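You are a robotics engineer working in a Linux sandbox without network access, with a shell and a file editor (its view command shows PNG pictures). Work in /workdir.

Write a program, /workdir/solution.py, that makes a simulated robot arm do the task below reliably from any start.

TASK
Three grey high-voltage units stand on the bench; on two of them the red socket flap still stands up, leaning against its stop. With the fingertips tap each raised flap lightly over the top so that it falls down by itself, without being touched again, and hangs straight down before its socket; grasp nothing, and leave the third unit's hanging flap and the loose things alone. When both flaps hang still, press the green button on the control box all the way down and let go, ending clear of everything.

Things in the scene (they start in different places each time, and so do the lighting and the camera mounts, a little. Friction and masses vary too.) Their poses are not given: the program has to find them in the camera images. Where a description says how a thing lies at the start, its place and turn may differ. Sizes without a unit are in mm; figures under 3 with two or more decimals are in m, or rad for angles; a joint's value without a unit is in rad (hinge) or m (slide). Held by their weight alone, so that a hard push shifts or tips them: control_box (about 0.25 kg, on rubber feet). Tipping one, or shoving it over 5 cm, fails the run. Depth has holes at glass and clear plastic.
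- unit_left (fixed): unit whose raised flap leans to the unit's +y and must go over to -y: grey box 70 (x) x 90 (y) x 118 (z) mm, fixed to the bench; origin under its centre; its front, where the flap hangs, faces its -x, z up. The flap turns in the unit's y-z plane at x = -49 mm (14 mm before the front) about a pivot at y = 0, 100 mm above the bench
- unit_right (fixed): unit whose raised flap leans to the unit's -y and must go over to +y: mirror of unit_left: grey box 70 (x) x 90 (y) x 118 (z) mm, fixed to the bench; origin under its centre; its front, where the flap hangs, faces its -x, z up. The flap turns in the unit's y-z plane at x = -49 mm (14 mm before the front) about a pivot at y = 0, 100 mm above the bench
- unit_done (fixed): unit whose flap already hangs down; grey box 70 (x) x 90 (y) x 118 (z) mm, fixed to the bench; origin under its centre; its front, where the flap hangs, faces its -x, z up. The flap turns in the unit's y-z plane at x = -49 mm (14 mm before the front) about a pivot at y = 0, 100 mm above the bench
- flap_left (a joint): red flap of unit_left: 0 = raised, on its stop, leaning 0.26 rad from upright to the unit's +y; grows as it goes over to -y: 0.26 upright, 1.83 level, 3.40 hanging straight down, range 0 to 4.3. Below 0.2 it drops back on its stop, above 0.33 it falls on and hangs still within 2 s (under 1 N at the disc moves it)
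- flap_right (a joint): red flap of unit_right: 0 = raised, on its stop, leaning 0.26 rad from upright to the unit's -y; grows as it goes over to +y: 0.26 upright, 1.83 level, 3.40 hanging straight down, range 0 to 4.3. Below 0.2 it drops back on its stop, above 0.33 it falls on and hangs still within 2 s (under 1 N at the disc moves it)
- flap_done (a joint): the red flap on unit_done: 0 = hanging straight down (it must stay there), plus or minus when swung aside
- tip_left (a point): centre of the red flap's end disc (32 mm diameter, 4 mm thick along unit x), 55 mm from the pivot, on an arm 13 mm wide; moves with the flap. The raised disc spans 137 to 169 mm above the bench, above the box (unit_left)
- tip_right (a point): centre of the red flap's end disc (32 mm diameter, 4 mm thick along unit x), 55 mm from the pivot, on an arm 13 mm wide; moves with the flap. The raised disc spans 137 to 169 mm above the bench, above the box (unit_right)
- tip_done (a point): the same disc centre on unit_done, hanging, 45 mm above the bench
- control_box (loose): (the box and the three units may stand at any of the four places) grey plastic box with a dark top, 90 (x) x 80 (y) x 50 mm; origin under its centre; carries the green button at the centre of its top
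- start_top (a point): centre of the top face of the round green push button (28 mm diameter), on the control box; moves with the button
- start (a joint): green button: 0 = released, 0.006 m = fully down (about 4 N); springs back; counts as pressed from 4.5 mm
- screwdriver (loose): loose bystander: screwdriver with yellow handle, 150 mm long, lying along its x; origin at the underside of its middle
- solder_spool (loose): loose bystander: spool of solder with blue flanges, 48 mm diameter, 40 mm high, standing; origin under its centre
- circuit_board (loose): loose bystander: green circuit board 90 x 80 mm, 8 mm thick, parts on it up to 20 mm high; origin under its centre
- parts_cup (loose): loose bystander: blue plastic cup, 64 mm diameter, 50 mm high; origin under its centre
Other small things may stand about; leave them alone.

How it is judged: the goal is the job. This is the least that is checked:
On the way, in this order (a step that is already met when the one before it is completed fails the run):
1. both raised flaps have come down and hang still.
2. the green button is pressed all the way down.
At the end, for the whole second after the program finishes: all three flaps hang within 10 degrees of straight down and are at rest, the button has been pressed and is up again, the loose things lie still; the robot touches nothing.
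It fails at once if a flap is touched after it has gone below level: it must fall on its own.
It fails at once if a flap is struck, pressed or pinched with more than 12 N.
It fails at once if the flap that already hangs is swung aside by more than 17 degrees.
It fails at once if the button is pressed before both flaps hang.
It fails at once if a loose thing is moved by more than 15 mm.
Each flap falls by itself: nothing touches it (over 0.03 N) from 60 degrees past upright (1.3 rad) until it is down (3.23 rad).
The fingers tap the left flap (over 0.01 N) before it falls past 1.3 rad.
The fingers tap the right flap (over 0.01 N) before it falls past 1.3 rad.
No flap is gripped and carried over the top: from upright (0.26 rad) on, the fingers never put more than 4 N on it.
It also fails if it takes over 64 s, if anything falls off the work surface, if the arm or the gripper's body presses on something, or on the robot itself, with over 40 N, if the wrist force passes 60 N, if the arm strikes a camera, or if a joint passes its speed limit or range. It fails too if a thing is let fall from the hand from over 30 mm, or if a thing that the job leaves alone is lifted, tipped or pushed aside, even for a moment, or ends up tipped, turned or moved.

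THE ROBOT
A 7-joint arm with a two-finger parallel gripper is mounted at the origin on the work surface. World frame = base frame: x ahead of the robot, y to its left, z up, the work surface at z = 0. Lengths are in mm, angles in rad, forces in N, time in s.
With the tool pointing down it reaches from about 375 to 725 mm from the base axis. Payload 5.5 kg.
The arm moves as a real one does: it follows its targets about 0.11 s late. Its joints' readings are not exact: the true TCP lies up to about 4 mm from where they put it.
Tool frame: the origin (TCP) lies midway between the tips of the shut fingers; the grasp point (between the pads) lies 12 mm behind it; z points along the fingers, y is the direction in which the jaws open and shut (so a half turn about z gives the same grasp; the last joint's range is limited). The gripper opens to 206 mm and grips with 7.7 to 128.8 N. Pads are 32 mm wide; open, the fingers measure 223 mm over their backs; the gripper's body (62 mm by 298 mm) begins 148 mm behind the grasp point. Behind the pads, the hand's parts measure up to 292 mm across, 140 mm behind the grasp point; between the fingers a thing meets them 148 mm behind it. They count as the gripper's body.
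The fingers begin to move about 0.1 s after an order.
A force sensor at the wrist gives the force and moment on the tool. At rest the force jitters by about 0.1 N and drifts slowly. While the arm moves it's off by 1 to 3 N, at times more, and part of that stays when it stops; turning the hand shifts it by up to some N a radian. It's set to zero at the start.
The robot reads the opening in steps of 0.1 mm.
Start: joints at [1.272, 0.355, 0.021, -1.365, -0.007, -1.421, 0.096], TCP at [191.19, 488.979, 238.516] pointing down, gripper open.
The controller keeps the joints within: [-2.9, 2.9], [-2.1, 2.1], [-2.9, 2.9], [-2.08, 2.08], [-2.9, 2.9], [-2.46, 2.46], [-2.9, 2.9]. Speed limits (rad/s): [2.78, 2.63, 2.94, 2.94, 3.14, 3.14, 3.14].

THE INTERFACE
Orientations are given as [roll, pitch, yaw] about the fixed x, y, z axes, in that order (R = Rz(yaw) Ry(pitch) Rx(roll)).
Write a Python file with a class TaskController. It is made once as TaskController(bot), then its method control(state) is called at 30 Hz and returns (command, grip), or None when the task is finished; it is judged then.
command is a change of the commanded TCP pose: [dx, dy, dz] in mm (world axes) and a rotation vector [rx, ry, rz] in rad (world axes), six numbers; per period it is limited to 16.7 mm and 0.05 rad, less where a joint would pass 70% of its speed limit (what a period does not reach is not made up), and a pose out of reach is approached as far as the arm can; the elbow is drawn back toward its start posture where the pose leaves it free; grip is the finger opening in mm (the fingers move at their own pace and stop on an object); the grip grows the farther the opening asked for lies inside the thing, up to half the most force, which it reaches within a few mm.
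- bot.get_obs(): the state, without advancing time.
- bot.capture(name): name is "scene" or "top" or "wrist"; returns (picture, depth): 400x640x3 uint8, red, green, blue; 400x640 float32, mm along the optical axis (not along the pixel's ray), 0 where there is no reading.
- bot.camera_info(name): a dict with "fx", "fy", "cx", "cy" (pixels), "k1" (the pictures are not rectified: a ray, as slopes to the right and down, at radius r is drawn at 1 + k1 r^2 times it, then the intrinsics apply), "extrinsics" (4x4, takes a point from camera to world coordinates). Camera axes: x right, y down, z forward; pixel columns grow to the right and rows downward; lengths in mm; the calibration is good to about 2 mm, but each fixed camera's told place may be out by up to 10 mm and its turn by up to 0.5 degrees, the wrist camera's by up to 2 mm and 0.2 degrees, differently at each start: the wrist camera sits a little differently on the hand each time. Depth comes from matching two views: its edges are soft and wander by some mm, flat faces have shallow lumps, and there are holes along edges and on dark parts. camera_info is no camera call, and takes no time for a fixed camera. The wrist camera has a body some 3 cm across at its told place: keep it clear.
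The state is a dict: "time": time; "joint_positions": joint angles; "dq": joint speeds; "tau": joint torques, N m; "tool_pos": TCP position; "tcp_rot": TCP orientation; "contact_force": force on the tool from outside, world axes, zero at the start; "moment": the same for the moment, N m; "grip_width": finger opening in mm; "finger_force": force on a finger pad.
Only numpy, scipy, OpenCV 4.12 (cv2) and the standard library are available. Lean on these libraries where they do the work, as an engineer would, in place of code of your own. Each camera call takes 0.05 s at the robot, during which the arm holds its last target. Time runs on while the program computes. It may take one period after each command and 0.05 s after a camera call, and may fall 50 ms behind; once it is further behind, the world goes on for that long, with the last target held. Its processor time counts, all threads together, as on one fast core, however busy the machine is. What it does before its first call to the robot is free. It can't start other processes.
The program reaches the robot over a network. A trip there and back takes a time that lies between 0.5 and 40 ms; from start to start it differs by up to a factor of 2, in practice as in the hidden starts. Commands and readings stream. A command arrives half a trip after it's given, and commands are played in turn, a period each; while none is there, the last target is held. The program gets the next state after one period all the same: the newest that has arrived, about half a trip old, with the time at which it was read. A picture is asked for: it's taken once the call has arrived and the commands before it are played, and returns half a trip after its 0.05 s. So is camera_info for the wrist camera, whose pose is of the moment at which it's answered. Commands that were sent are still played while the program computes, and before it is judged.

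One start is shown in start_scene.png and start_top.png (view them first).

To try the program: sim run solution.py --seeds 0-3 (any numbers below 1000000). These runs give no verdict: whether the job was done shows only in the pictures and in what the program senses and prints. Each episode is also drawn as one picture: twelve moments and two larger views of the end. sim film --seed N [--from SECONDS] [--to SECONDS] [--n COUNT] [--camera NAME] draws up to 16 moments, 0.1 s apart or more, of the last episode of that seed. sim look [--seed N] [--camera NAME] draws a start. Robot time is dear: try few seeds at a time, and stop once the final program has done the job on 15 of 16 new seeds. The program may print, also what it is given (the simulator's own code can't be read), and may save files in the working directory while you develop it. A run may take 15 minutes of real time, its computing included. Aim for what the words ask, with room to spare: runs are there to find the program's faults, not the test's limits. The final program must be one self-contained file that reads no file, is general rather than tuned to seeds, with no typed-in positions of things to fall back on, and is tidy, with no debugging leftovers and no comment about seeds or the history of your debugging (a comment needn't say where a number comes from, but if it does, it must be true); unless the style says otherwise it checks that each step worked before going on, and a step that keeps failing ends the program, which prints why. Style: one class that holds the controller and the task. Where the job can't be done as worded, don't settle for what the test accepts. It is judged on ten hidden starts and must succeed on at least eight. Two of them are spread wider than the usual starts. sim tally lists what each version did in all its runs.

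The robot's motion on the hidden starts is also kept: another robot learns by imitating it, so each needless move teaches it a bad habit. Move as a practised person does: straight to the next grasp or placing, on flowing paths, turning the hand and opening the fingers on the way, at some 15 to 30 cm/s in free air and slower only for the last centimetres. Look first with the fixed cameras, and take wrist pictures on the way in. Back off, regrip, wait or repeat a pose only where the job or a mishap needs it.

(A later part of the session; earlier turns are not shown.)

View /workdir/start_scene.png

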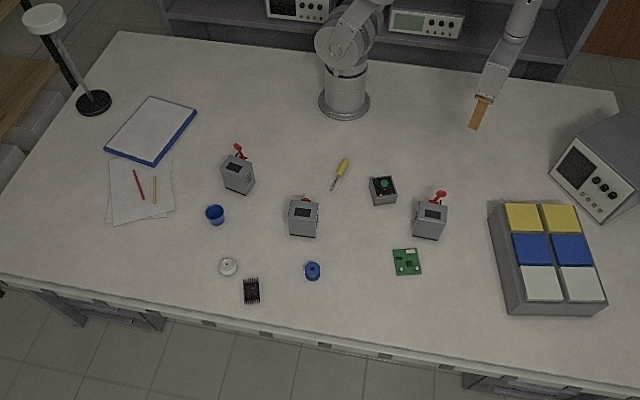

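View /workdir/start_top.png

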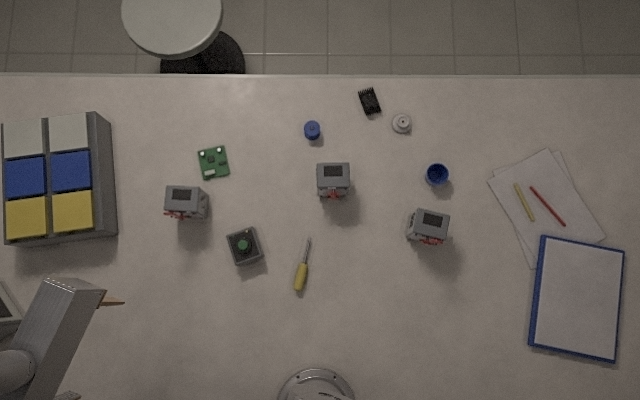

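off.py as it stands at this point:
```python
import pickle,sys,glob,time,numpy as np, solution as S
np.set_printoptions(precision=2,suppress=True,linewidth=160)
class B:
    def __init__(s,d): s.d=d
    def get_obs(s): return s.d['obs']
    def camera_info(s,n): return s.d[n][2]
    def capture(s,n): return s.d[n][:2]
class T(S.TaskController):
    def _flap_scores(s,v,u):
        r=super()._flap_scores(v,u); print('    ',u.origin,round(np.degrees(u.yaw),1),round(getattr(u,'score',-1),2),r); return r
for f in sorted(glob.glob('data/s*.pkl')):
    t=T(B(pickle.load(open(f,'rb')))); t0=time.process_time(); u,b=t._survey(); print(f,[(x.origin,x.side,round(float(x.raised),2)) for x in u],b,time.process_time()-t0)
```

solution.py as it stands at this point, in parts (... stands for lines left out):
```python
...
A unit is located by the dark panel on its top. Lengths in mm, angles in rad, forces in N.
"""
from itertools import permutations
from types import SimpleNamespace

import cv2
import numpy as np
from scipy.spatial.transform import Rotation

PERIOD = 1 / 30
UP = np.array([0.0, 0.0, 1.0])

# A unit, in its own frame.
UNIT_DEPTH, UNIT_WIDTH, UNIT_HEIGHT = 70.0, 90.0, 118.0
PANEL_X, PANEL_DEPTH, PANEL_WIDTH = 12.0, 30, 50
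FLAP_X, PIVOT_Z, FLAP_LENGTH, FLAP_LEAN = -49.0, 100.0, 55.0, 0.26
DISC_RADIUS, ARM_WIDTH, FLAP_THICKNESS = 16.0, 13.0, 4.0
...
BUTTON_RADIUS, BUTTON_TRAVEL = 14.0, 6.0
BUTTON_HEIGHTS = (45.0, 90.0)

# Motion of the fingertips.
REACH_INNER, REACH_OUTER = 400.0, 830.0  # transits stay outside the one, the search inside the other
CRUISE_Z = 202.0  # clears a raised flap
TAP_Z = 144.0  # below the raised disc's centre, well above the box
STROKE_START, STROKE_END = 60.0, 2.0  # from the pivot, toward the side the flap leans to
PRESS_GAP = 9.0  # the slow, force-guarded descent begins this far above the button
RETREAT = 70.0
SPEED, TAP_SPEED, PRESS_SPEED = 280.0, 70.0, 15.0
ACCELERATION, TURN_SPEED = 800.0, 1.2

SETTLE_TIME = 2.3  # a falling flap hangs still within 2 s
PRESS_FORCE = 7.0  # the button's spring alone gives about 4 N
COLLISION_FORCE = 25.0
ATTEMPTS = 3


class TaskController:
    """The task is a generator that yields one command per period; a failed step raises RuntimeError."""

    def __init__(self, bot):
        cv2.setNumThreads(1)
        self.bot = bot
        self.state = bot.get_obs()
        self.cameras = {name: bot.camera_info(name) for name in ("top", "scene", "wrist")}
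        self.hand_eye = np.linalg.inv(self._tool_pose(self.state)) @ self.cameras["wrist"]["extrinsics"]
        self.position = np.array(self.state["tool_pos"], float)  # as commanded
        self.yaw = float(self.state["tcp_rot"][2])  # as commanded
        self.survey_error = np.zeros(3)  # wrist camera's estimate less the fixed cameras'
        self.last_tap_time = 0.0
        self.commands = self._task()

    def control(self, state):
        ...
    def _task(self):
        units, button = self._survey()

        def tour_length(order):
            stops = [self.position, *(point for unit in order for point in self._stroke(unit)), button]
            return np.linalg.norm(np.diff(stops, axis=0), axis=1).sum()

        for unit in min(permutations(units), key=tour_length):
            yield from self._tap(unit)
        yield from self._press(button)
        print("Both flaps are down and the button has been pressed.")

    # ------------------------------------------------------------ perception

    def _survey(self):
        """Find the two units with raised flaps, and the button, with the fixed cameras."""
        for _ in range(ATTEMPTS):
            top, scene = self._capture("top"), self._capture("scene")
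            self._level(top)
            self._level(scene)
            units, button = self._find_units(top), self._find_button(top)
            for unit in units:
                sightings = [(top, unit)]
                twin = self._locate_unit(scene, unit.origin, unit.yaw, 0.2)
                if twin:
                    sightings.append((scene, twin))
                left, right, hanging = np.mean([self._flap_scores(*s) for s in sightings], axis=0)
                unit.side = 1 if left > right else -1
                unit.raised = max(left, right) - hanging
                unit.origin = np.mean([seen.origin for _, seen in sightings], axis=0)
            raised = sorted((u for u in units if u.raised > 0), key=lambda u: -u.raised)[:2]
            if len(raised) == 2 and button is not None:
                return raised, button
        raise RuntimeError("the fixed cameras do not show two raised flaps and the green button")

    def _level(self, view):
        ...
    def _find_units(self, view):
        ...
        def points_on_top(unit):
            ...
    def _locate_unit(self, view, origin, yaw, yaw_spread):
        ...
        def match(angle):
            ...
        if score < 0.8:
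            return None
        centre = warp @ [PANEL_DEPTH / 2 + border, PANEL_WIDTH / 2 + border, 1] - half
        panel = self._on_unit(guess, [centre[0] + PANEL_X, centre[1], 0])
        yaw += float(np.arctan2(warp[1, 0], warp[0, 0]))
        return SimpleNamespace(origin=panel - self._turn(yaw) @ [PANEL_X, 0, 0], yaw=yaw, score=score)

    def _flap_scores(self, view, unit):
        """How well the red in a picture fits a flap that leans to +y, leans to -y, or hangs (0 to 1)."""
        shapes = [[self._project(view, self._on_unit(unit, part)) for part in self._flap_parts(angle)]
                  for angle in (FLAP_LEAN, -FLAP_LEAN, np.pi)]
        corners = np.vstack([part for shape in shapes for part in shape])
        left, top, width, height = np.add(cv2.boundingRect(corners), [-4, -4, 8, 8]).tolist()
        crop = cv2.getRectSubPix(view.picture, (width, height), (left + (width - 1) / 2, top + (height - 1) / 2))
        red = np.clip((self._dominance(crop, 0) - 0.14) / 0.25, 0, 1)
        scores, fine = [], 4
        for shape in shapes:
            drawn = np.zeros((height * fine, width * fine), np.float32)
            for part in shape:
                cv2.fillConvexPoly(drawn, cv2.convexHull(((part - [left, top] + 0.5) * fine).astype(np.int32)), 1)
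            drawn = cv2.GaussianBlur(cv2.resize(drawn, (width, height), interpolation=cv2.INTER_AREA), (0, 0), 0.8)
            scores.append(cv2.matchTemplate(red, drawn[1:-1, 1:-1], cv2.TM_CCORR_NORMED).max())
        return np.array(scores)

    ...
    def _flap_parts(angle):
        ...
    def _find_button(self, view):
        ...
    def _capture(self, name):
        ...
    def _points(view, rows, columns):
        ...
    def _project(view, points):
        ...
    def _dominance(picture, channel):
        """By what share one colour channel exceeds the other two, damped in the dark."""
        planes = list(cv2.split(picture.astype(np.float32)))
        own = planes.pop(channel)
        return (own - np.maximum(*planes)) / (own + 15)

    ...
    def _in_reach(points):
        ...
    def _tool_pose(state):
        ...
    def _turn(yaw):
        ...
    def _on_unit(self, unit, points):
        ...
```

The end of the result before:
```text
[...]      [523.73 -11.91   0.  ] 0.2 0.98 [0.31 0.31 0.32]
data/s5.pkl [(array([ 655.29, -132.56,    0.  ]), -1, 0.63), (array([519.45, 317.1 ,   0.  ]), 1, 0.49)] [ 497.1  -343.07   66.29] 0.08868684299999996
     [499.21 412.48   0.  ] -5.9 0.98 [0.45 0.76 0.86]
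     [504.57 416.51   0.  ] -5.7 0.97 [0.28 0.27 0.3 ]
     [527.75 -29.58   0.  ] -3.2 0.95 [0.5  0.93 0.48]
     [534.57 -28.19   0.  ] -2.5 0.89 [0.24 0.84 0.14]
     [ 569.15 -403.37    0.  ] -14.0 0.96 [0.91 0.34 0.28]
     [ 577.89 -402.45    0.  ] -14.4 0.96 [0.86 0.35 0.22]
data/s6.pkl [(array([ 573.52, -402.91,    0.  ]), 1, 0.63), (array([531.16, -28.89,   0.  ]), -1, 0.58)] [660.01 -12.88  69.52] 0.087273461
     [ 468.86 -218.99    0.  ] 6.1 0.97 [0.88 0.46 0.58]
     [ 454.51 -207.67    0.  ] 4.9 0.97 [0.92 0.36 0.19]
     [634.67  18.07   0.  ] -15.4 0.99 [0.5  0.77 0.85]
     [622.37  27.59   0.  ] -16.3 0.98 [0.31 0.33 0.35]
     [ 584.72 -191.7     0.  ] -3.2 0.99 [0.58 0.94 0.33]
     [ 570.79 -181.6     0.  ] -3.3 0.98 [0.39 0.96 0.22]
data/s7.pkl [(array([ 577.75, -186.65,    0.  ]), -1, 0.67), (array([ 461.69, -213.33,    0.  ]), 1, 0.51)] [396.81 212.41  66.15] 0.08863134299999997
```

```bash
cd /workdir; cat > ed.py <<'E'
s=open('solution.py').read()
a=s.index("        for unit in min(permutations"); b=s.index("    # ------------------------------------------------------------ perception")
s=s[:a]+'''        first, second = min(permutations(units), key=tour_length)
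        self._head_for_flap(first)
        yield from self._drop_flap(first, head_on=lambda: self._head_for_flap(second))
        yield from self._drop_flap(second, head_on=lambda: self._head_for_button(button))
        yield from self._press(button)
        print("Both flaps are down and the button has been pressed.")

    def _stroke(self, unit):
        """Where the fingertips begin and end the tap."""
        return self._on_unit(unit, [[FLAP_X, unit.side * y, TAP_Z] for y in (STROKE_START, STROKE_END)])

    def _head_for_flap(self, unit):
        self._plan_transit(self._stroke(unit) + self.survey_error, unit.yaw,
                           slow_length=STROKE_START - STROKE_END - 15)

    def _head_for_button(self, button):
        self._plan_transit([button + self.survey_error + PRESS_GAP * UP], self.yaw, end_speed=PRESS_SPEED,
                           min_time=self.last_tap_time + SETTLE_TIME - self.state["time"])

    def _drop_flap(self, unit, head_on):
        """Tap the flap the hand is heading for, and see that it has fallen while the hand moves on."""
        for _ in range(ATTEMPTS):
            yield from self._advance_to_look(self._stroke(unit)[0] + self.survey_error, FLAP_LOOK_DISTANCE)
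            if self._aim_at_flap(unit) and self.state["grip_width"] < SHUT_ENOUGH:
                yield from self._advance()
                self.last_tap_time = self.state["time"]
                head_on()
                yield from self._advance(until=lambda: self.position[2] > CRUISE_Z - 3)
                if self._has_fallen(unit):
                    return
                print("The flap was not seen to fall.")
            yield from self._halt()
            self._head_for_flap(unit)
        raise RuntimeError(f"a flap could not be tapped over in {ATTEMPTS} attempts")

    def _aim_at_flap(self, unit):
        """Refine the unit's pose with a wrist picture and bend the path to it. True if the tap can go ahead."""
        view = self._capture("wrist")
        seen = self._locate_unit_closely(view, unit)
        left, right, hanging = self._flap_scores(view, seen) if seen else (0, 0, 0)
        if max(left, right) <= hanging:
            print("The wrist camera does not show the raised flap.")
            return False
        planned, planned_side, turn = self._stroke(unit)[0] + self.survey_error, unit.side, seen.yaw - unit.yaw
        self.survey_error, unit.yaw = seen.origin - unit.origin, seen.yaw
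        if abs(left - right) > CLEAR_LEAD:
            unit.side = 1 if left > right else -1
        if unit.side != planned_side:
            return False
        self._bend_path(planned, self._stroke(unit)[0] + self.survey_error, turn)
        return True

    def _has_fallen(self, unit):
        """True if a camera sees the unit and no flap on its stop, the only place but hanging where one can rest."""
        for name in ("scene", "wrist"):
            view = self._capture(name)
            seen = self._locate_unit_closely(view, unit)
            if seen:
                return self._flap_scores(view, seen)[0 if unit.side > 0 else 1] < RAISED_SCORE
        return False

    def _press(self, button):
        """Press the button the hand is heading for against its end stop, then rise clear."""
        for _ in range(ATTEMPTS):
            planned = button + self.survey_error
            yield from self._advance_to_look(planned, BUTTON_LOOK_DISTANCE)
            seen = self._find_button(self._capture("wrist"))
            if seen is not None and np.linalg.norm(seen - planned) < 3 * BUTTON_RADIUS:
                break
            yield from self._halt()
            self._head_for_button(button)
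        else:
            raise RuntimeError("the wrist camera does not show the button")
        self._bend_path(planned, seen)
        yield from self._advance()

        free_force = []
        while self.position[2] > seen[2] - BUTTON_TRAVEL - PRESS_GAP:
            yield self._command(self.position - PRESS_SPEED * PERIOD * UP, self.yaw)
            force = self.state["contact_force"][2]
            if not free_force or self.state["tool_pos"][2] > seen[2] + PRESS_GAP / 2:
                free_force.append(force)
            elif force - np.median(free_force[-5:]) > PRESS_FORCE:
                break
        pressed = (force - np.median(free_force[-5:]) > PRESS_FORCE and self.state["tool_pos"][2] < seen[2])
        self._plan([self.position + RETREAT * UP], self.yaw)
        yield from self._advance(guarded=False)
        if not pressed:
            raise RuntimeError("the button was not felt to reach its end stop")

    # ---------------------------------------------------------------- motion

    def _plan_transit(self, goals, yaw, **timing):
        """Plan up to cruising height, across, and down through the goals."""
        start, end = (np.append(point[:2], CRUISE_Z) for point in (self.position, goals[0]))
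        corners = [start] if self.position[2] < CRUISE_Z - 5 else []
        chord = np.linspace(start, end, 21)[:, :2]
        radii = np.linalg.norm(chord, axis=1)
        if radii.min() < min(REACH_INNER, radii[0], radii[-1]) - 5:
            corners.append(np.append(chord[radii.argmin()] * (REACH_INNER + 20) / radii.min(), CRUISE_Z))
        bearing = np.arctan2(end[1], end[0])
        yaw = bearing + (yaw - bearing + np.pi) % (2 * np.pi) - np.pi
        self._plan([*corners, end, *goals], yaw, **timing)

    def _plan(self, corners, yaw, slow_length=0.0, end_speed=0.0, min_time=0.0):
        """Set self.path to one (x, y, z, yaw) per period, from rest along the rounded corners."""
        points = self._round_corners(np.array([self.position, *corners]))
        steps = np.linalg.norm(np.diff(points, axis=0), axis=1)
        along = np.r_[0, np.cumsum(steps)]
        curvature = np.linalg.norm(np.gradient(np.gradient(points, along, axis=0), along, axis=0), axis=1)
        limit = np.sqrt(ACCELERATION / np.maximum(curvature, 1e-6))
        slow = along >= along[-1] - slow_length
        limit[slow] = np.minimum(limit[slow], TAP_SPEED)
        limit[[0, -1]] = 0.0, end_speed
        gain = 2 * ACCELERATION * along
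        for cruise in SPEED * 0.93 ** np.arange(25):
            squared = np.minimum(limit, cruise) ** 2
            squared = np.minimum.accumulate(squared - gain) + gain
            squared = np.minimum.accumulate((squared + gain)[::-1])[::-1] - gain
            speed = np.sqrt(np.maximum(squared, 0))
            times = np.r_[0, np.cumsum(2 * steps / (speed[1:] + speed[:-1]))]
            turn_time = 0.85 * times[slow][0]
            if times[-1] >= min_time and 1.5 * abs(yaw - self.yaw) <= TURN_SPEED * turn_time:
                break
        ticks = np.arange(PERIOD, times[-1] + PERIOD, PERIOD)
        yaws = self.yaw + (yaw - self.yaw) * self._ease(ticks / turn_time)
        self.path = np.c_[make_interp_spline(times, points, k=1)(np.minimum(ticks, times[-1])), yaws]

    @staticmethod
    def _round_corners(corners):
        """Points about 1 mm apart along a polyline whose corners are replaced by parabolic arcs."""
        pieces, t = [corners[:1]], np.linspace(0, 1, 200)[:, None]
        for index in range(1, len(corners) - 1):
            corner, legs = corners[index], corners[[index - 1, index + 1]] - corners[index]
            cut = HIGH_CORNER_CUT if corner[2] >= CRUISE_Z else LOW_CORNER_CUT
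            shares = np.minimum(cut / (np.linalg.norm(legs, axis=1) + 1e-9), 0.5)
            pieces.append(corner + (1 - t) ** 2 * shares[0] * legs[0] + t ** 2 * shares[1] * legs[1])
        points = np.vstack([*pieces, corners[-1:]])
        along = np.r_[0, np.cumsum(np.linalg.norm(np.diff(points, axis=0), axis=1) + 1e-9)]
        return make_interp_spline(along, points, k=1)(np.linspace(0, along[-1], int(along[-1]) + 3))

    def _bend_path(self, old, new, turn=0.0):
        """Over the rest of the descent, move the path from one aim point to another and turn it about that."""
        moved = np.c_[(self.path[:, :3] - old) @ self._turn(turn).T + new, self.path[:, 3] + turn]
        descent = np.count_nonzero(self.path[:, 2] > self.path[-1, 2] + 5)
        self.path += (moved - self.path) * self._ease(np.arange(1, len(moved) + 1) / max(descent, 1))[:, None]

    def _advance(self, until=lambda: False, guarded=True):
        """Follow the planned path to its end, or until a condition holds."""
        while len(self.path) and not until():
            if guarded and np.linalg.norm(self.state["contact_force"]) > COLLISION_FORCE:
                raise RuntimeError("the hand has run into something")
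            target, self.path = self.path[0], self.path[1:]
            yield self._command(target[:3], target[3])

    def _advance_to_look(self, point, distance):
        """Follow the path until the hand is nearly above a point and begins to descend."""
        yield from self._advance(until=lambda: np.linalg.norm((self.position - point)[:2]) < distance
                                 and self.path[0, 2] < min(self.position[2], CRUISE_Z - 0.1))

    def _halt(self):
        """Brake smoothly and give the arm and the fingers half a second to come to rest."""
        for _ in range(round(0.5 / PERIOD)):
            yield self._command(self.position + 0.6 * self.last_step, self.yaw)

    def _command(self, position, yaw):
        """The command that moves the target to a pose, tool pointing down and fingers shut."""
        self.last_step, turn = position - self.position, yaw - self.yaw
        self.position, self.yaw = position, yaw
        return np.r_[self.last_step, turn * UP], 0.0

    @staticmethod
    def _ease(progress):
        progress = np.clip(progress, 0, 1)
        return progress ** 2 * (3 - 2 * progress)

'''+s[b:]
s=s.replace("from scipy.spatial","from scipy.interpolate import make_interp_spline\nfrom scipy.spatial")
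s=s.replace("RETREAT = 70.0\n","RETREAT = 70.0\nHIGH_CORNER_CUT, LOW_CORNER_CUT = 60.0, 20.0\nFLAP_LOOK_DISTANCE, BUTTON_LOOK_DISTANCE = 25.0, 10.0\nSHUT_ENOUGH = 30.0  # an opening that is gone by the end of the descent\n")
s=s.replace("ATTEMPTS = 3\n","RAISED_SCORE, CLEAR_LEAD = 0.6, 0.15  # on the scale of _flap_scores\nATTEMPTS = 3\n")
s=s.replace("if u.raised > 0)","if u.raised > CLEAR_LEAD)")
s=s.replace("        self.survey_error = np.zeros(3) ","        self.last_step = np.zeros(3)\n        self.path = np.empty((0, 4))\n        self.survey_error = np.zeros(3) ")
s=s.replace('''"""By what share one colour channel exceeds the other two, damped in the dark."""''','''"""How purely each pixel has one channel's colour; mixed hues, like the orange fingers, score low."""''')
s=s.replace("(own - np.maximum(*planes)) /","(own - np.maximum(*planes) - cv2.absdiff(*planes)) /")
s=s.replace('''    def _flap_scores(''','''    def _locate_unit_closely(self, view, unit):
        """Find a surveyed unit again, taking the height of its top from this picture's depth."""
        guess = SimpleNamespace(origin=unit.origin + self.survey_error, yaw=unit.yaw)
        spots = [(x, y, UNIT_HEIGHT) for x in range(-20, 21, 5) for y in range(-30, 31, 5)]
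        pixels = np.round(self._project(view, self._on_unit(guess, spots))).astype(int)
        columns, rows = pixels[np.all((pixels >= 0) & (pixels < view.depth.shape[::-1]), axis=1)].T
        errors = self._points(view, rows, columns)[:, 2] - UNIT_HEIGHT
        errors = errors[abs(errors) < 25]
        if len(errors) < len(spots) / 4:
            return None
        return self._locate_unit(view, np.append(guess.origin[:2], np.median(errors)), unit.yaw, 0.0)

    def _flap_scores(''')
open('solution.py','w').write(s)
E
python3 ed.py
cat > tail.txt <<'E'

import pickle, time as _t
np.set_printoptions(precision=2,suppress=True,linewidth=160)
_Base=TaskController
class TaskController(_Base):
    def __init__(s,bot):
        s.log=[];s.views=[];super().__init__(bot); s.obs0=s.state
        s.name='/workdir/data/r_%d.pkl'%int(s.cameras['top']['extrinsics'][0][3]*1000); print(s.name)
    def _capture(s,n):
        b=s.state; v=super()._capture(n); s.views.append((n,v,b,s.state))
        print(' cap',n,'%.2f->%.2f'%(b['time'],s.state['time']),s.state['tool_pos'],'grip',s.state['grip_width']); return v
    def _flap_scores(s,v,u):
        r=super()._flap_scores(v,u)
        if s.log: print('    ',u.origin,round(np.degrees(u.yaw),1),r)
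        return r
    def _survey(s):
        u,b=super()._survey(); print([(x.origin,round(float(np.degrees(x.yaw)),1),x.side,round(float(x.raised),2)) for x in u],b); return u,b
    def _bend_path(s,o,n,t=0.0):
        print('     bend',n-o,round(t,3),n); super()._bend_path(o,n,t)
    def control(s,st):
        r=super().control(st); s.log.append((st,s.position.copy(),s.yaw))
        if r is None: pickle.dump((s.log,s.views,s.cameras,s.obs0),open(s.name,'wb'))
        return r
E
OPENBLAS_NUM_THREADS=1 python3 off.py | grep data; cat solution.py tail.txt > dev.py; sim run dev.py --seeds 0
```

```text
data/s0.pkl [(array([644.48,  29.68,   0.  ]), -1, 0.62), (array([541.46, -55.83,   0.  ]), 1, 0.58)] [ 487.11 -379.15   66.59] 0.11658628500000001
data/s1.pkl [(array([650.27, 146.21,   0.  ]), 1, 0.65), (array([ 529.82, -312.63,    0.  ]), -1, 0.64)] [475.76 393.15  70.59] 0.10120330700000002
data/s2.pkl [(array([596.93, -19.94,   0.  ]), 1, 0.71), (array([ 517.77, -312.8 ,    0.  ]), -1, 0.51)] [594.13 170.64  67.16] 0.09583485999999997
data/s3.pkl [(array([586.16, -61.97,   0.  ]), 1, 0.65), (array([ 456.57, -406.36,    0.  ]), -1, 0.51)] [531.58 142.12  68.25] 0.097638793
data/s4.pkl [(array([685.74, 111.28,   0.  ]), 1, 0.68), (array([ 434.24, -239.59,    0.  ]), -1, 0.49)] [618.34 -36.03  71.28] 0.09795279300000004
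data/s5.pkl [(array([ 655.29, -132.56,    0.  ]), -1, 0.63), (array([519.45, 317.1 ,   0.  ]), 1, 0.47)] [ 495.59 -343.38   66.98] 0.09729067200000008
data/s6.pkl [(array([ 573.52, -402.91,    0.  ]), 1, 0.65), (array([531.16, -28.89,   0.  ]), -1, 0.6)] [660.08 -13.11  70.02] 0.09711324199999993
data/s7.pkl [(array([ 577.75, -186.65,    0.  ]), -1, 0.7), (array([ 461.69, -213.33,    0.  ]), 1, 0.54)] [397.39 212.43  66.55] 0.09583286099999988
seed 0: ran (11.17 s, 0.13 s of it while the program computed)
  peaks (forces smoothed over 0.04 s; joint_speed as a share of its limit): {'wrist_N': 33.16, 'joint_speed': 0.29}
  printed:
    /workdir/data/r_318375.pkl
     cap top 0.01->0.07 [191.01 488.61 238.1 ] grip 205.547
     cap scene 0.07->0.12 [191.01 488.61 238.1 ] grip 205.547
    [(array([644.55,  29.76,   0.  ]), 18.6, -1, 0.63), (array([541.59, -55.82,   0.  ]), -22.9, 1, 0.58)] [ 486.48 -380.02   66.22]
     cap wrist 2.42->2.49 [503.02  37.21 205.04] grip 0.428
         [542.74 -71.1   -5.12] -22.9 [0.78 0.36 0.42]
         bend [  1.23 -15.26  -5.12] -0.001 [520.98   3.24 138.88]
     cap scene 4.26->4.33 [520.58 -50.17 200.76] grip 0.428
         [536.73 -53.86   1.41] -22.4 [0.26 0.28 0.31]
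     cap wrist 4.59->4.66 [592.44 -54.86 204.47] grip 0.428
         [653.96  30.44  -3.61] 21.0 [0.39 0.81 0.48]
         bend [11.36 14.87  1.52] 0.042 [629.74 -43.14 140.39]
     cap scene 6.42->6.49 [604.97  -6.86 198.55] grip 0.428
         [638.09  31.73  -0.76] 18.7 [0.26 0.28 0.29]
     cap wrist 7.89->7.96 [ 496.39 -369.64  189.8 ] grip 0.428
         bend [-16.82  -8.61   0.73] 0.0 [ 479.07 -387.95   63.34]
    Stopped: the button was not felt to reach its end stop
seed 0 drawn, picture: /workdir/pics/film_9_0.png
1 run
```

View /workdir/pics/film_9_0.png

```bash
cd /workdir; cat > an.py <<'E'
import pickle,sys,numpy as np,cv2
np.set_printoptions(precision=2,suppress=True,linewidth=170)
log,views,cams,o=pickle.load(open(sys.argv[1],'rb'))
for i,(st,p,y) in enumerate(log):
    if i%4==0 or i>len(log)-75: print('%.2f'%st['time'],p,st['tool_pos']-p,'%.3f %.3f'%(y,st['tcp_rot'][2]),np.degrees(st['tcp_rot'][:2]),st['contact_force'],st['grip_width'])
w=[v.picture for n,v,_,_ in views if n=='wrist'][:3]+[[v.picture for n,v,_,_ in views if n=='scene'][1]]
cv2.imwrite('pics/w.png',np.vstack([np.hstack(w[:2]),np.hstack(w[2:])])[...,::-1])
E
python3 an.py data/r_318375.pkl
```

View /workdir/pics/w.png

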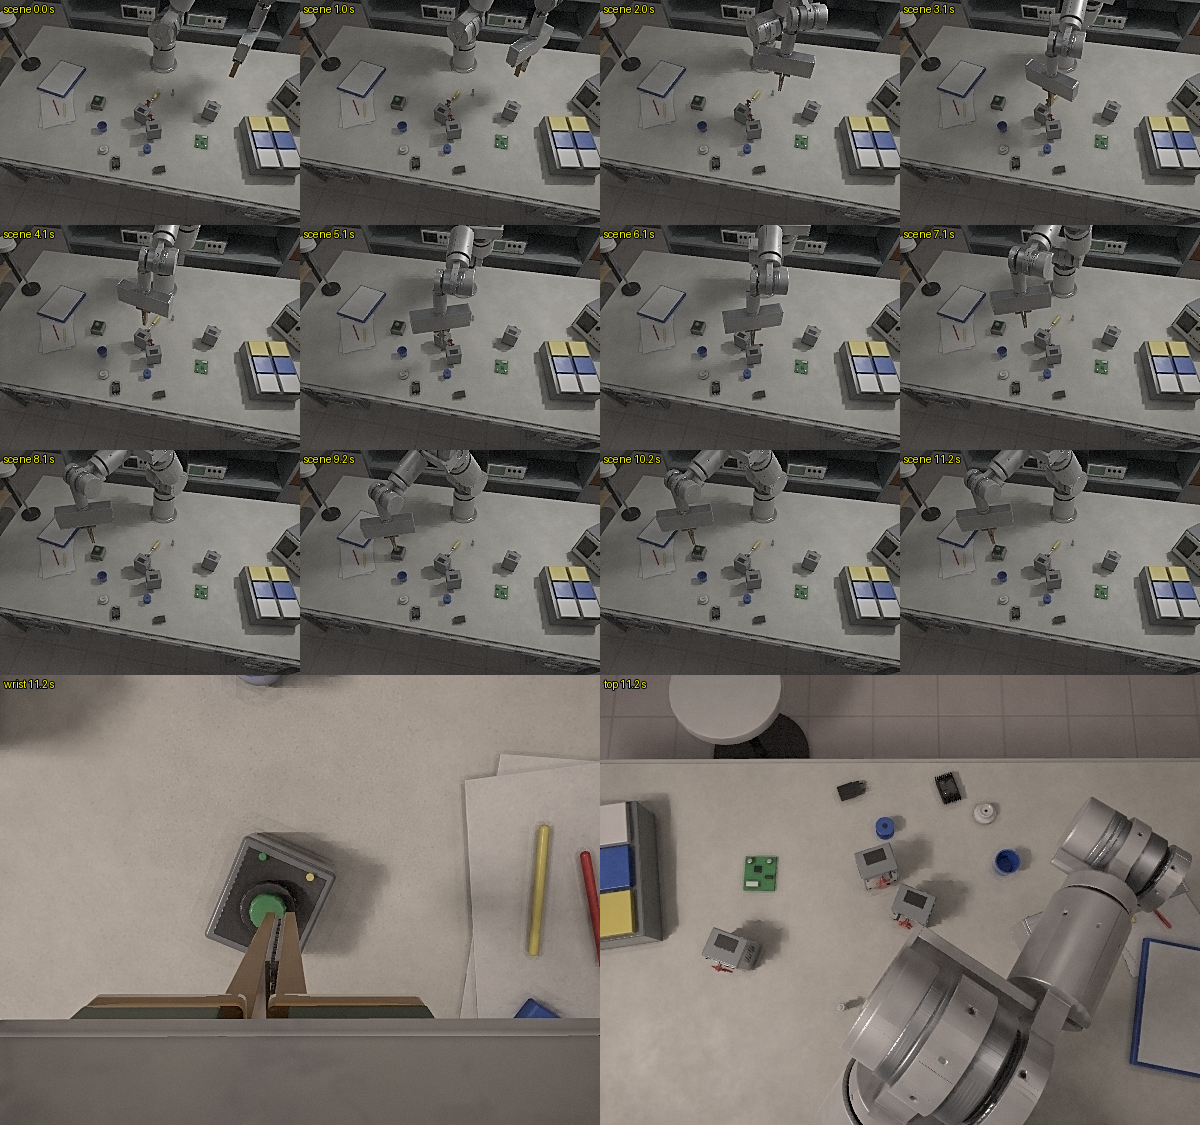

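```text
0.01 [191.4  488.06 238.06] [-0.39  0.56  0.04] 1.197 1.198 [-180.      0.05] [-0.12 -0.02  0.04] 205.547
0.39 [197.37 479.52 237.41] [-6.3   9.25  0.82] 1.174 1.198 [-180.      0.03] [ 0.02  0.07 -0.17] 203.72799999999998
0.53 [211.6  459.16 235.84] [-16.5   25.42   2.91] 1.122 1.184 [179.97  -0.12] [-1.45  2.69 -0.91] 175.801
0.66 [232.38 429.45 233.56] [-22.79  33.27   2.99] 1.047 1.131 [179.98  -0.04] [-1.38  2.04  0.14] 141.989
0.79 [253.74 398.91 231.22] [-22.7   31.25   2.79] 0.951 1.051 [179.9    0.11] [-0.89  0.5  -1.34] 107.96300000000001
0.93 [275.09 368.38 228.87] [-22.17  30.42   3.21] 0.838 0.955 [179.9    0.08] [-0.01 -0.82 -1.53] 73.83
1.06 [296.44 337.84 226.53] [-22.23  30.68   3.38] 0.713 0.843 [179.92   0.04] [0.23 1.22 0.09] 39.696999999999996
1.19 [317.79 307.31 224.18] [-22.46  30.74   3.33] 0.580 0.719 [179.93   0.04] [ 1.   -0.3  -0.25] 7.061999999999999
1.32 [339.14 276.77 221.84] [-22.67  30.78   3.34] 0.441 0.586 [179.93   0.04] [-0.86  0.17 -0.51] 0.428
1.46 [360.5  246.24 219.49] [-22.75  31.06   4.27] 0.301 0.448 [-179.99   -0.07] [ 0.76 -0.63 -1.28] 0.428
1.59 [381.85 215.7  217.14] [-22.86  31.25   6.06] 0.164 0.308 [-179.83   -0.26] [0.48 1.03 1.6 ] 0.428
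1.73 [403.2  185.17 214.8 ] [-25.46  29.6    4.42] 0.033 0.171 [-179.91    0.01] [ 1.56  0.26 -0.78] 0.428
1.86 [424.55 154.64 212.45] [-26.08  29.66   4.03] -0.087 0.040 [-179.93    0.08] [ 2.48 -2.35 -0.47] 0.428
1.99 [445.9  124.1  210.11] [-25.74  30.18   4.37] -0.193 -0.081 [-179.91    0.03] [ 1.32 -0.37  0.42] 0.428
2.12 [467.25  93.57 207.76] [-24.73  30.67   4.45] -0.281 -0.188 [-179.85   -0.1 ] [-0.26 -0.74  0.61] 0.428
2.26 [488.6   63.03 205.35] [-22.59  30.97   4.66] -0.347 -0.278 [-179.75   -0.36] [2.39 0.01 1.31] 0.428
2.39 [507.96  35.35 198.32] [-20.55  24.86  10.01] -0.388 -0.352 [-179.85   -0.48] [ 0.17 -2.98 -0.19] 0.428
2.59 [518.23  17.17 183.72] [-9.04  8.27 16.61] -0.399 -0.405 [179.97  -0.36] [ 1.26 -2.14  1.16] 0.428
2.73 [520.66   7.2  162.07] [-3.    8.14 27.49] -0.400 -0.405 [-179.9    -0.38] [ 2.57 -0.49 -0.13] 0.428
2.86 [519.1   -1.2  144.06] [ 4.44  5.61 25.44] -0.400 -0.407 [-179.84   -0.6 ] [ 2.48 -2.66  0.91] 0.428
2.99 [514.56 -11.93 139.05] [2.76 8.58 8.95] -0.400 -0.406 [179.96  -0.07] [ 0.73 -2.71 -1.63] 0.428
3.12 [510.93 -20.52 138.88] [ 0.93  9.83 -0.42] -0.400 -0.405 [-179.99    0.32] [ 0.7  -1.06 -1.46] 0.428
3.26 [507.29 -29.12 138.88] [ 3.65  9.79 -0.5 ] -0.400 -0.403 [-179.97    0.13] [ 1.82 -1.34  0.16] 0.428
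3.39 [503.66 -37.71 138.88] [4.98 9.64 0.99] -0.400 -0.401 [-179.91   -0.07] [ 0.77 -1.69  0.63] 0.428
3.52 [500.02 -46.31 138.88] [4.1  9.42 0.79] -0.400 -0.401 [-179.95   -0.03] [ 1.46 -1.4  -0.58] 0.428
3.66 [498.39 -50.18 138.88] [1.86 4.61 0.47] -0.400 -0.401 [-179.98    0.  ] [ 0.42 -2.03 -0.64] 0.428
3.79 [498.39 -50.18 145.99] [-0.39 -0.68 -6.49] -0.373 -0.402 [179.98   0.01] [ 0.34 -2.54 -0.43] 0.428
3.92 [498.39 -50.18 167.  ] [ -0.95  -0.18 -23.35] -0.302 -0.372 [179.93   0.06] [ 1.08 -1.21 -2.82] 0.428
4.06 [503.12 -50.49 185.69] [ -7.54   1.42 -23.29] -0.200 -0.301 [179.9    0.32] [ 0.57 -1.93  0.79] 0.428
4.19 [522.07 -51.72 197.65] [-18.88   2.45 -12.51] -0.080 -0.201 [-179.96   -0.18] [ 0.91 -2.71  1.58] 0.428
4.39 [556.61 -53.98 201.99] [-23.64   3.64   2.97] 0.044 -0.054 [-179.86   -0.91] [2.23 0.65 1.4 ] 0.428
4.53 [591.97 -56.29 198.44] [-39.6    2.75   8.16] 0.160 0.041 [179.92  -0.4 ] [-1.66  0.09 -0.74] 0.428
4.72 [614.32 -55.35 187.3 ] [-8.44  0.72 14.02] 0.260 0.181 [179.96  -1.01] [ 5.47 -0.22  0.57] 0.428
4.86 [625.47 -48.74 170.17] [-10.57  -7.43  22.13] 0.338 0.255 [179.81  -0.5 ] [ 1.59 -3.06  0.71] 0.428
4.99 [628.81 -41.57 149.73] [-2.39 -7.32 27.01] 0.366 0.331 [179.91  -0.41] [3.49 0.88 1.42] 0.428
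5.12 [625.06 -30.96 141.14] [  6.47 -13.13  15.91] 0.367 0.358 [179.91  -0.51] [ 0.13 -2.65 -1.41] 0.428
5.26 [621.62 -22.   140.39] [  2.94 -10.7    1.82] 0.367 0.367 [-179.88    0.08] [ 1.29 -1.42 -0.51] 0.428
5.39 [618.27 -13.28 140.39] [ 1.24 -8.08 -2.54] 0.367 0.371 [-179.88    0.4 ] [ 0.05  0.45 -1.49] 0.428
5.53 [614.92  -4.57 140.39] [ 4.53 -8.78  0.51] 0.367 0.370 [179.87   0.02] [ 1.03 -1.02  1.06] 0.428
5.66 [611.58   4.14 140.39] [ 4.62 -9.24  1.34] 0.367 0.368 [179.85  -0.06] [ 1.23 -0.45  0.5 ] 0.428
5.79 [609.05  10.71 140.39] [ 2.79 -6.77  0.56] 0.367 0.368 [179.95   0.02] [ 1.01 -1.49  0.48] 0.428
5.92 [608.94  11.   144.39] [-0.12  0.26 -3.59] 0.367 0.369 [179.99   0.04] [1.02 0.43 0.58] 0.428
6.06 [608.94  11.   162.17] [ -0.46   0.99 -19.34] 0.367 0.368 [179.97   0.  ] [ 2.26 -0.49 -2.11] 0.428
6.19 [608.22   8.51 182.66] [ -2.84   3.45 -24.45] 0.367 0.366 [-179.9     0.36] [-0.3  -1.57 -0.96] 0.428
6.33 [603.93  -6.32 195.71] [  5.75  18.94 -13.9 ] 0.367 0.366 [-179.87   -0.29] [0.65 0.72 2.8 ] 0.428
6.53 [594.97 -37.24 201.78] [ 8.95 24.92 -1.29] 0.367 0.369 [-179.99   -0.35] [-0.68 -4.02  1.41] 0.428
6.66 [584.59 -73.09 202.  ] [13.78 39.85  1.11] 0.367 0.375 [179.94  -0.25] [4.31 2.3  0.19] 0.428
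6.79 [ 574.2  -108.95  202.  ] [ 9.43 39.05  0.84] 0.367 0.373 [179.98   0.35] [ 0.21 -1.34 -0.55] 0.428
6.92 [ 563.81 -144.81  202.  ] [ 8.18 37.13  0.78] 0.367 0.370 [179.98   0.42] [-0.83 -0.37  1.51] 0.428
7.06 [ 553.43 -180.67  202.  ] [ 8.42 37.22  1.  ] 0.367 0.369 [-180.      0.38] [ 0.44 -0.84  0.96] 0.428
7.19 [ 543.04 -216.53  202.  ] [ 7.85 37.59  1.15] 0.367 0.369 [-179.97    0.38] [ 0.87 -0.03  1.58] 0.428
7.33 [ 532.66 -252.39  202.  ] [ 7.32 37.91  2.22] 0.367 0.369 [179.93   0.23] [1.66 0.34 0.04] 0.428
7.36 [ 530.06 -261.36  202.  ] [ 7.9  37.76  2.61] 0.367 0.369 [179.87   0.15] [ 1.15 -0.39  1.11] 0.428
7.39 [ 527.46 -270.32  202.  ] [ 8.68 37.54  2.93] 0.367 0.369 [179.79   0.06] [0.15 0.34 2.68] 0.428
7.42 [ 524.87 -279.29  202.  ] [ 9.31 37.36  3.18] 0.367 0.369 [179.73  -0.01] [0.19 0.45 0.89] 0.428
7.46 [ 522.27 -288.25  202.  ] [ 9.53 37.26  3.33] 0.367 0.369 [179.71  -0.03] [0.92 1.27 0.44] 0.428
7.49 [ 519.68 -297.22  202.  ] [ 9.49 37.2   3.4 ] 0.367 0.369 [179.71  -0.03] [0.78 0.24 1.5 ] 0.428
7.53 [ 517.08 -306.18  202.  ] [ 9.34 37.1   3.42] 0.367 0.368 [179.72  -0.02] [ 1.22  0.57 -0.16] 0.428
7.56 [ 514.48 -315.15  202.  ] [ 9.12 36.95  3.42] 0.367 0.367 [179.73  -0.02] [ 1.63  0.43 -0.64] 0.428
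7.59 [ 511.89 -324.11  201.97] [ 8.83 36.77  3.43] 0.367 0.366 [179.73  -0.01] [ 1.02 -0.41 -0.46] 0.428
7.62 [ 509.35 -332.88  201.37] [ 8.43 36.36  4.03] 0.367 0.365 [179.74  -0.  ] [ 0.24 -0.26 -1.33] 0.428
7.66 [ 507.06 -340.79  200.01] [ 7.72 35.06  5.41] 0.367 0.364 [179.75   0.  ] [-0.27 -1.38 -0.22] 0.428
7.69 [ 505.04 -347.74  197.96] [ 6.85 32.93  7.46] 0.367 0.363 [179.76  -0.01] [-0.98 -0.28  0.88] 0.428
7.72 [ 503.28 -353.83  195.27] [ 6.04 30.17 10.01] 0.367 0.362 [179.77  -0.04] [-0.81  0.05 -0.38] 0.428
7.76 [ 501.73 -359.17  191.99] [ 5.46 26.93 12.87] 0.367 0.361 [179.77  -0.11] [-0.44 -0.6   1.93] 0.428
7.79 [ 500.39 -363.82  188.11] [ 4.98 23.28 15.89] 0.367 0.360 [179.73  -0.17] [ 1.54 -1.29  1.69] 0.428
7.83 [ 499.22 -367.85  183.62] [ 3.95 19.76 18.92] 0.367 0.359 [179.73  -0.17] [ 2.   -1.44  0.71] 0.428
7.86 [ 498.22 -371.3   178.44] [ 2.16 16.87 21.92] 0.367 0.358 [179.81  -0.1 ] [ 1.41 -1.88  2.96] 0.428
7.89 [ 497.14 -374.3   172.55] [ 0.7  14.4  24.87] 0.367 0.357 [179.89  -0.02] [ 0.03 -0.64  2.63] 0.428
7.99 [ 495.79 -376.95  165.82] [ 0.3   4.29 20.05] 0.367 0.357 [179.8   -0.09] [-0.41 -4.65 -1.22] 0.428
8.03 [ 494.25 -379.15  158.15] [ 1.27  5.25 24.26] 0.367 0.358 [179.88  -0.04] [ 0.03 -1.64 -0.86] 0.428
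8.06 [ 492.62 -380.81  149.52] [ 2.92  6.17 29.5 ] 0.367 0.360 [179.93  -0.02] [-0.05  0.44  0.74] 0.428
8.09 [ 490.99 -381.85  140.27] [ 5.33  6.02 34.75] 0.367 0.363 [179.86  -0.08] [0.28 0.44 2.76] 0.428
8.12 [ 489.27 -382.73  131.01] [ 8.08  5.33 38.92] 0.367 0.367 [179.74  -0.17] [ 0.55 -0.3   3.38] 0.428
8.16 [ 487.48 -383.65  121.75] [10.56  4.68 41.73] 0.367 0.369 [179.63  -0.26] [ 0.45 -1.35  3.02] 0.428
8.19 [ 485.69 -384.56  112.86] [12.39  4.41 42.86] 0.367 0.372 [179.57  -0.32] [1.98 0.35 2.73] 0.428
8.22 [ 483.97 -385.44  104.85] [13.1   4.44 42.01] 0.367 0.374 [179.56  -0.3 ] [ 1.83 -0.04  2.58] 0.428
8.26 [ 482.4  -386.25   97.72] [12.62  4.61 39.58] 0.367 0.376 [179.61  -0.22] [ 3.25 -1.64  0.6 ] 0.428
8.29 [ 481.05 -386.94   91.47] [11.18  4.98 35.97] 0.367 0.377 [179.71  -0.11] [ 3.   -0.85 -0.97] 0.428
8.32 [ 480.   -387.48   86.09] [ 9.1   5.46 31.66] 0.367 0.377 [179.85   0.  ] [ 1.15 -2.83 -0.03] 0.428
8.36 [ 479.31 -387.83   81.59] [ 6.62  5.85 27.05] 0.367 0.377 [-180.      0.11] [-0.14 -2.92 -1.29] 0.428
8.39 [ 479.07 -387.95   77.97] [ 3.95  5.9  22.45] 0.367 0.376 [-179.87    0.21] [ 0.28 -0.82 -0.61] 0.428
8.43 [ 479.07 -387.95   75.21] [ 1.55  5.66 18.06] 0.367 0.376 [-179.77    0.29] [-0.43 -1.03 -1.24] 0.428
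8.46 [ 479.07 -387.95   73.34] [-0.22  5.31 13.89] 0.367 0.375 [-179.71    0.34] [-1.17 -0.54 -1.61] 0.428
8.49 [ 479.07 -387.95   72.38] [-1.33  4.91  9.93] 0.367 0.375 [-179.69    0.36] [-0.61 -0.44 -1.2 ] 0.428
8.53 [ 479.07 -387.95   72.34] [-1.76  4.57  6.07] 0.367 0.375 [-179.69    0.36] [-0.33  0.38 -2.37] 0.428
8.56 [ 479.07 -387.95   71.84] [-1.56  4.27  3.69] 0.367 0.374 [-179.71    0.31] [ 0.2  -1.09 -1.96] 0.428
8.59 [ 479.07 -387.95   71.34] [-0.96  3.91  2.35] 0.367 0.374 [-179.74    0.25] [ 0.66 -0.47 -2.4 ] 0.428
8.62 [ 479.07 -387.95   70.84] [-0.22  3.43  1.91] 0.367 0.373 [-179.8     0.18] [ 1.06 -1.38 -1.53] 0.428
8.66 [ 479.07 -387.95   70.34] [0.34 2.9  2.02] 0.367 0.373 [-179.86    0.13] [ 0.97 -1.27 -1.25] 0.428
8.69 [ 479.07 -387.95   69.84] [0.78 2.37 2.42] 0.367 0.373 [-179.92    0.08] [ 0.8  -0.67 -0.26] 0.428
8.72 [ 479.07 -387.95   69.34] [1.16 1.81 2.93] 0.367 0.372 [-179.99    0.04] [ 1.4  -0.5   0.51] 0.428
8.76 [ 479.07 -387.95   68.84] [1.51 1.23 3.43] 0.367 0.372 [179.95  -0.01] [ 1.56 -0.2   0.2 ] 0.428
8.79 [ 479.07 -387.95   68.34] [1.86 0.66 3.92] 0.367 0.371 [179.89  -0.05] [ 1.31 -0.4  -0.01] 0.428
8.82 [ 479.07 -387.95   67.84] [2.17 0.07 4.42] 0.367 0.371 [179.82  -0.1 ] [ 0.99 -0.48 -0.24] 0.428
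8.86 [ 479.07 -387.95   67.34] [ 2.34 -0.41  4.73] 0.367 0.370 [179.78  -0.13] [ 0.79 -0.65 -0.11] 0.428
8.89 [ 479.07 -387.95   66.84] [ 2.31 -0.73  4.83] 0.367 0.370 [179.76  -0.14] [ 0.92 -0.99  0.42] 0.428
8.93 [ 479.07 -387.95   66.34] [ 2.07 -0.88  4.73] 0.367 0.369 [179.77  -0.14] [ 0.66 -0.81  0.71] 0.428
8.96 [ 479.07 -387.95   65.84] [ 1.68 -0.92  4.5 ] 0.367 0.368 [179.79  -0.12] [ 2.02 -1.06  1.46] 0.428
8.99 [ 479.07 -387.95   65.34] [ 1.27 -0.91  4.18] 0.367 0.367 [179.82  -0.1 ] [ 2.09 -1.18  2.13] 0.428
9.03 [ 479.07 -387.95   64.84] [ 0.89 -0.9   3.88] 0.367 0.366 [179.85  -0.09] [ 2.65 -0.89  2.41] 0.428
9.06 [ 479.07 -387.95   64.34] [ 0.5  -0.86  3.6 ] 0.367 0.366 [179.87  -0.07] [ 2.15 -1.07  2.4 ] 0.428
9.09 [ 479.07 -387.95   63.84] [ 0.15 -0.82  3.4 ] 0.367 0.365 [179.9   -0.05] [ 2.33 -1.21  2.98] 0.428
9.12 [ 479.07 -387.95   63.34] [-0.16 -0.81  3.23] 0.367 0.364 [179.92  -0.04] [ 3.03 -0.69  3.35] 0.428
9.16 [ 479.07 -387.95   62.84] [-0.41 -0.83  3.14] 0.367 0.364 [179.93  -0.03] [ 3.26 -0.32  3.38] 0.428
9.19 [ 479.07 -387.95   62.34] [-0.55 -0.8   3.06] 0.367 0.363 [179.94  -0.03] [ 2.97 -1.4   3.47] 0.428
9.22 [ 479.07 -387.95   61.84] [-0.52 -0.75  3.02] 0.367 0.363 [179.95  -0.04] [ 1.56 -3.1   3.54] 0.428
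9.26 [ 479.07 -387.95   62.5 ] [-0.45 -0.66  1.86] 0.367 0.363 [179.96  -0.05] [-0.55 -4.34 14.23] 0.428
9.29 [ 479.07 -387.95   63.64] [-0.46 -0.77  0.41] 0.367 0.363 [179.95  -0.04] [-0.68 -1.58 26.31] 0.428
9.32 [ 479.07 -387.95   65.85] [-0.43 -0.82 -1.91] 0.367 0.363 [179.95  -0.04] [-1.48  0.25 31.07] 0.428
9.36 [ 479.07 -387.95   68.96] [-0.4  -0.83 -5.05] 0.367 0.363 [179.95  -0.04] [-2.76  0.65 32.38] 0.428
9.39 [ 479.07 -387.95   72.96] [-0.36 -0.86 -9.06] 0.367 0.363 [179.95  -0.04] [-3.74  1.56 33.42] 0.428
9.43 [ 479.07 -387.95   77.85] [ -0.36  -0.87 -13.99] 0.367 0.363 [179.96  -0.04] [-3.38  1.61 34.26] 0.428
9.46 [ 479.07 -387.95   83.62] [ -0.57  -0.69 -19.53] 0.367 0.363 [179.99  -0.02] [ 3.92 -4.35 25.04] 0.428
9.49 [ 479.07 -387.95   90.29] [ -0.97  -0.17 -25.36] 0.367 0.363 [-179.92    0.02] [ 1.6  -2.67  1.  ] 0.428
9.53 [ 479.07 -387.95   97.83] [ -1.97   1.05 -31.06] 0.367 0.363 [-179.73    0.1 ] [ 2.58 -2.29  0.38] 0.428
9.56 [ 479.07 -387.95  105.16] [ -3.23   2.52 -35.39] 0.367 0.363 [-179.51    0.2 ] [ 2.16 -1.23 -1.49] 0.428
9.59 [ 479.07 -387.95  111.6 ] [ -4.3    3.66 -37.5 ] 0.367 0.363 [-179.32    0.3 ] [ 1.88 -0.44 -1.96] 0.428
9.62 [ 479.07 -387.95  117.16] [ -4.91   4.28 -37.4 ] 0.367 0.364 [-179.22    0.36] [ 2.03  0.01 -1.82] 0.428
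9.66 [ 479.07 -387.95  121.82] [ -4.88   4.31 -35.31] 0.367 0.364 [-179.2     0.37] [ 1.31 -1.03 -0.58] 0.428
9.69 [ 479.07 -387.95  125.59] [ -4.24   3.87 -31.72] 0.367 0.364 [-179.27    0.32] [ 0.99 -0.54 -0.24] 0.428
9.72 [ 479.07 -387.95  128.47] [ -3.15   3.08 -27.17] 0.367 0.364 [-179.4     0.24] [ 0.1  -0.37 -0.52] 0.428
9.76 [ 479.07 -387.95  130.44] [ -1.89   2.15 -22.16] 0.367 0.364 [-179.56    0.13] [ 1.71 -0.62  1.72] 0.428
9.79 [ 479.07 -387.95  131.35] [ -0.7    1.28 -16.95] 0.367 0.364 [-179.71    0.03] [ 0.56 -0.28  2.34] 0.428
9.82 [ 479.07 -387.95  131.84] [  0.18   0.61 -12.39] 0.367 0.364 [-179.83   -0.05] [ 2.1  -0.59  1.93] 0.428
9.86 [ 479.07 -387.95  131.84] [ 0.62  0.19 -8.43] 0.367 0.364 [-179.9    -0.08] [ 0.62 -1.19  1.98] 0.428
```

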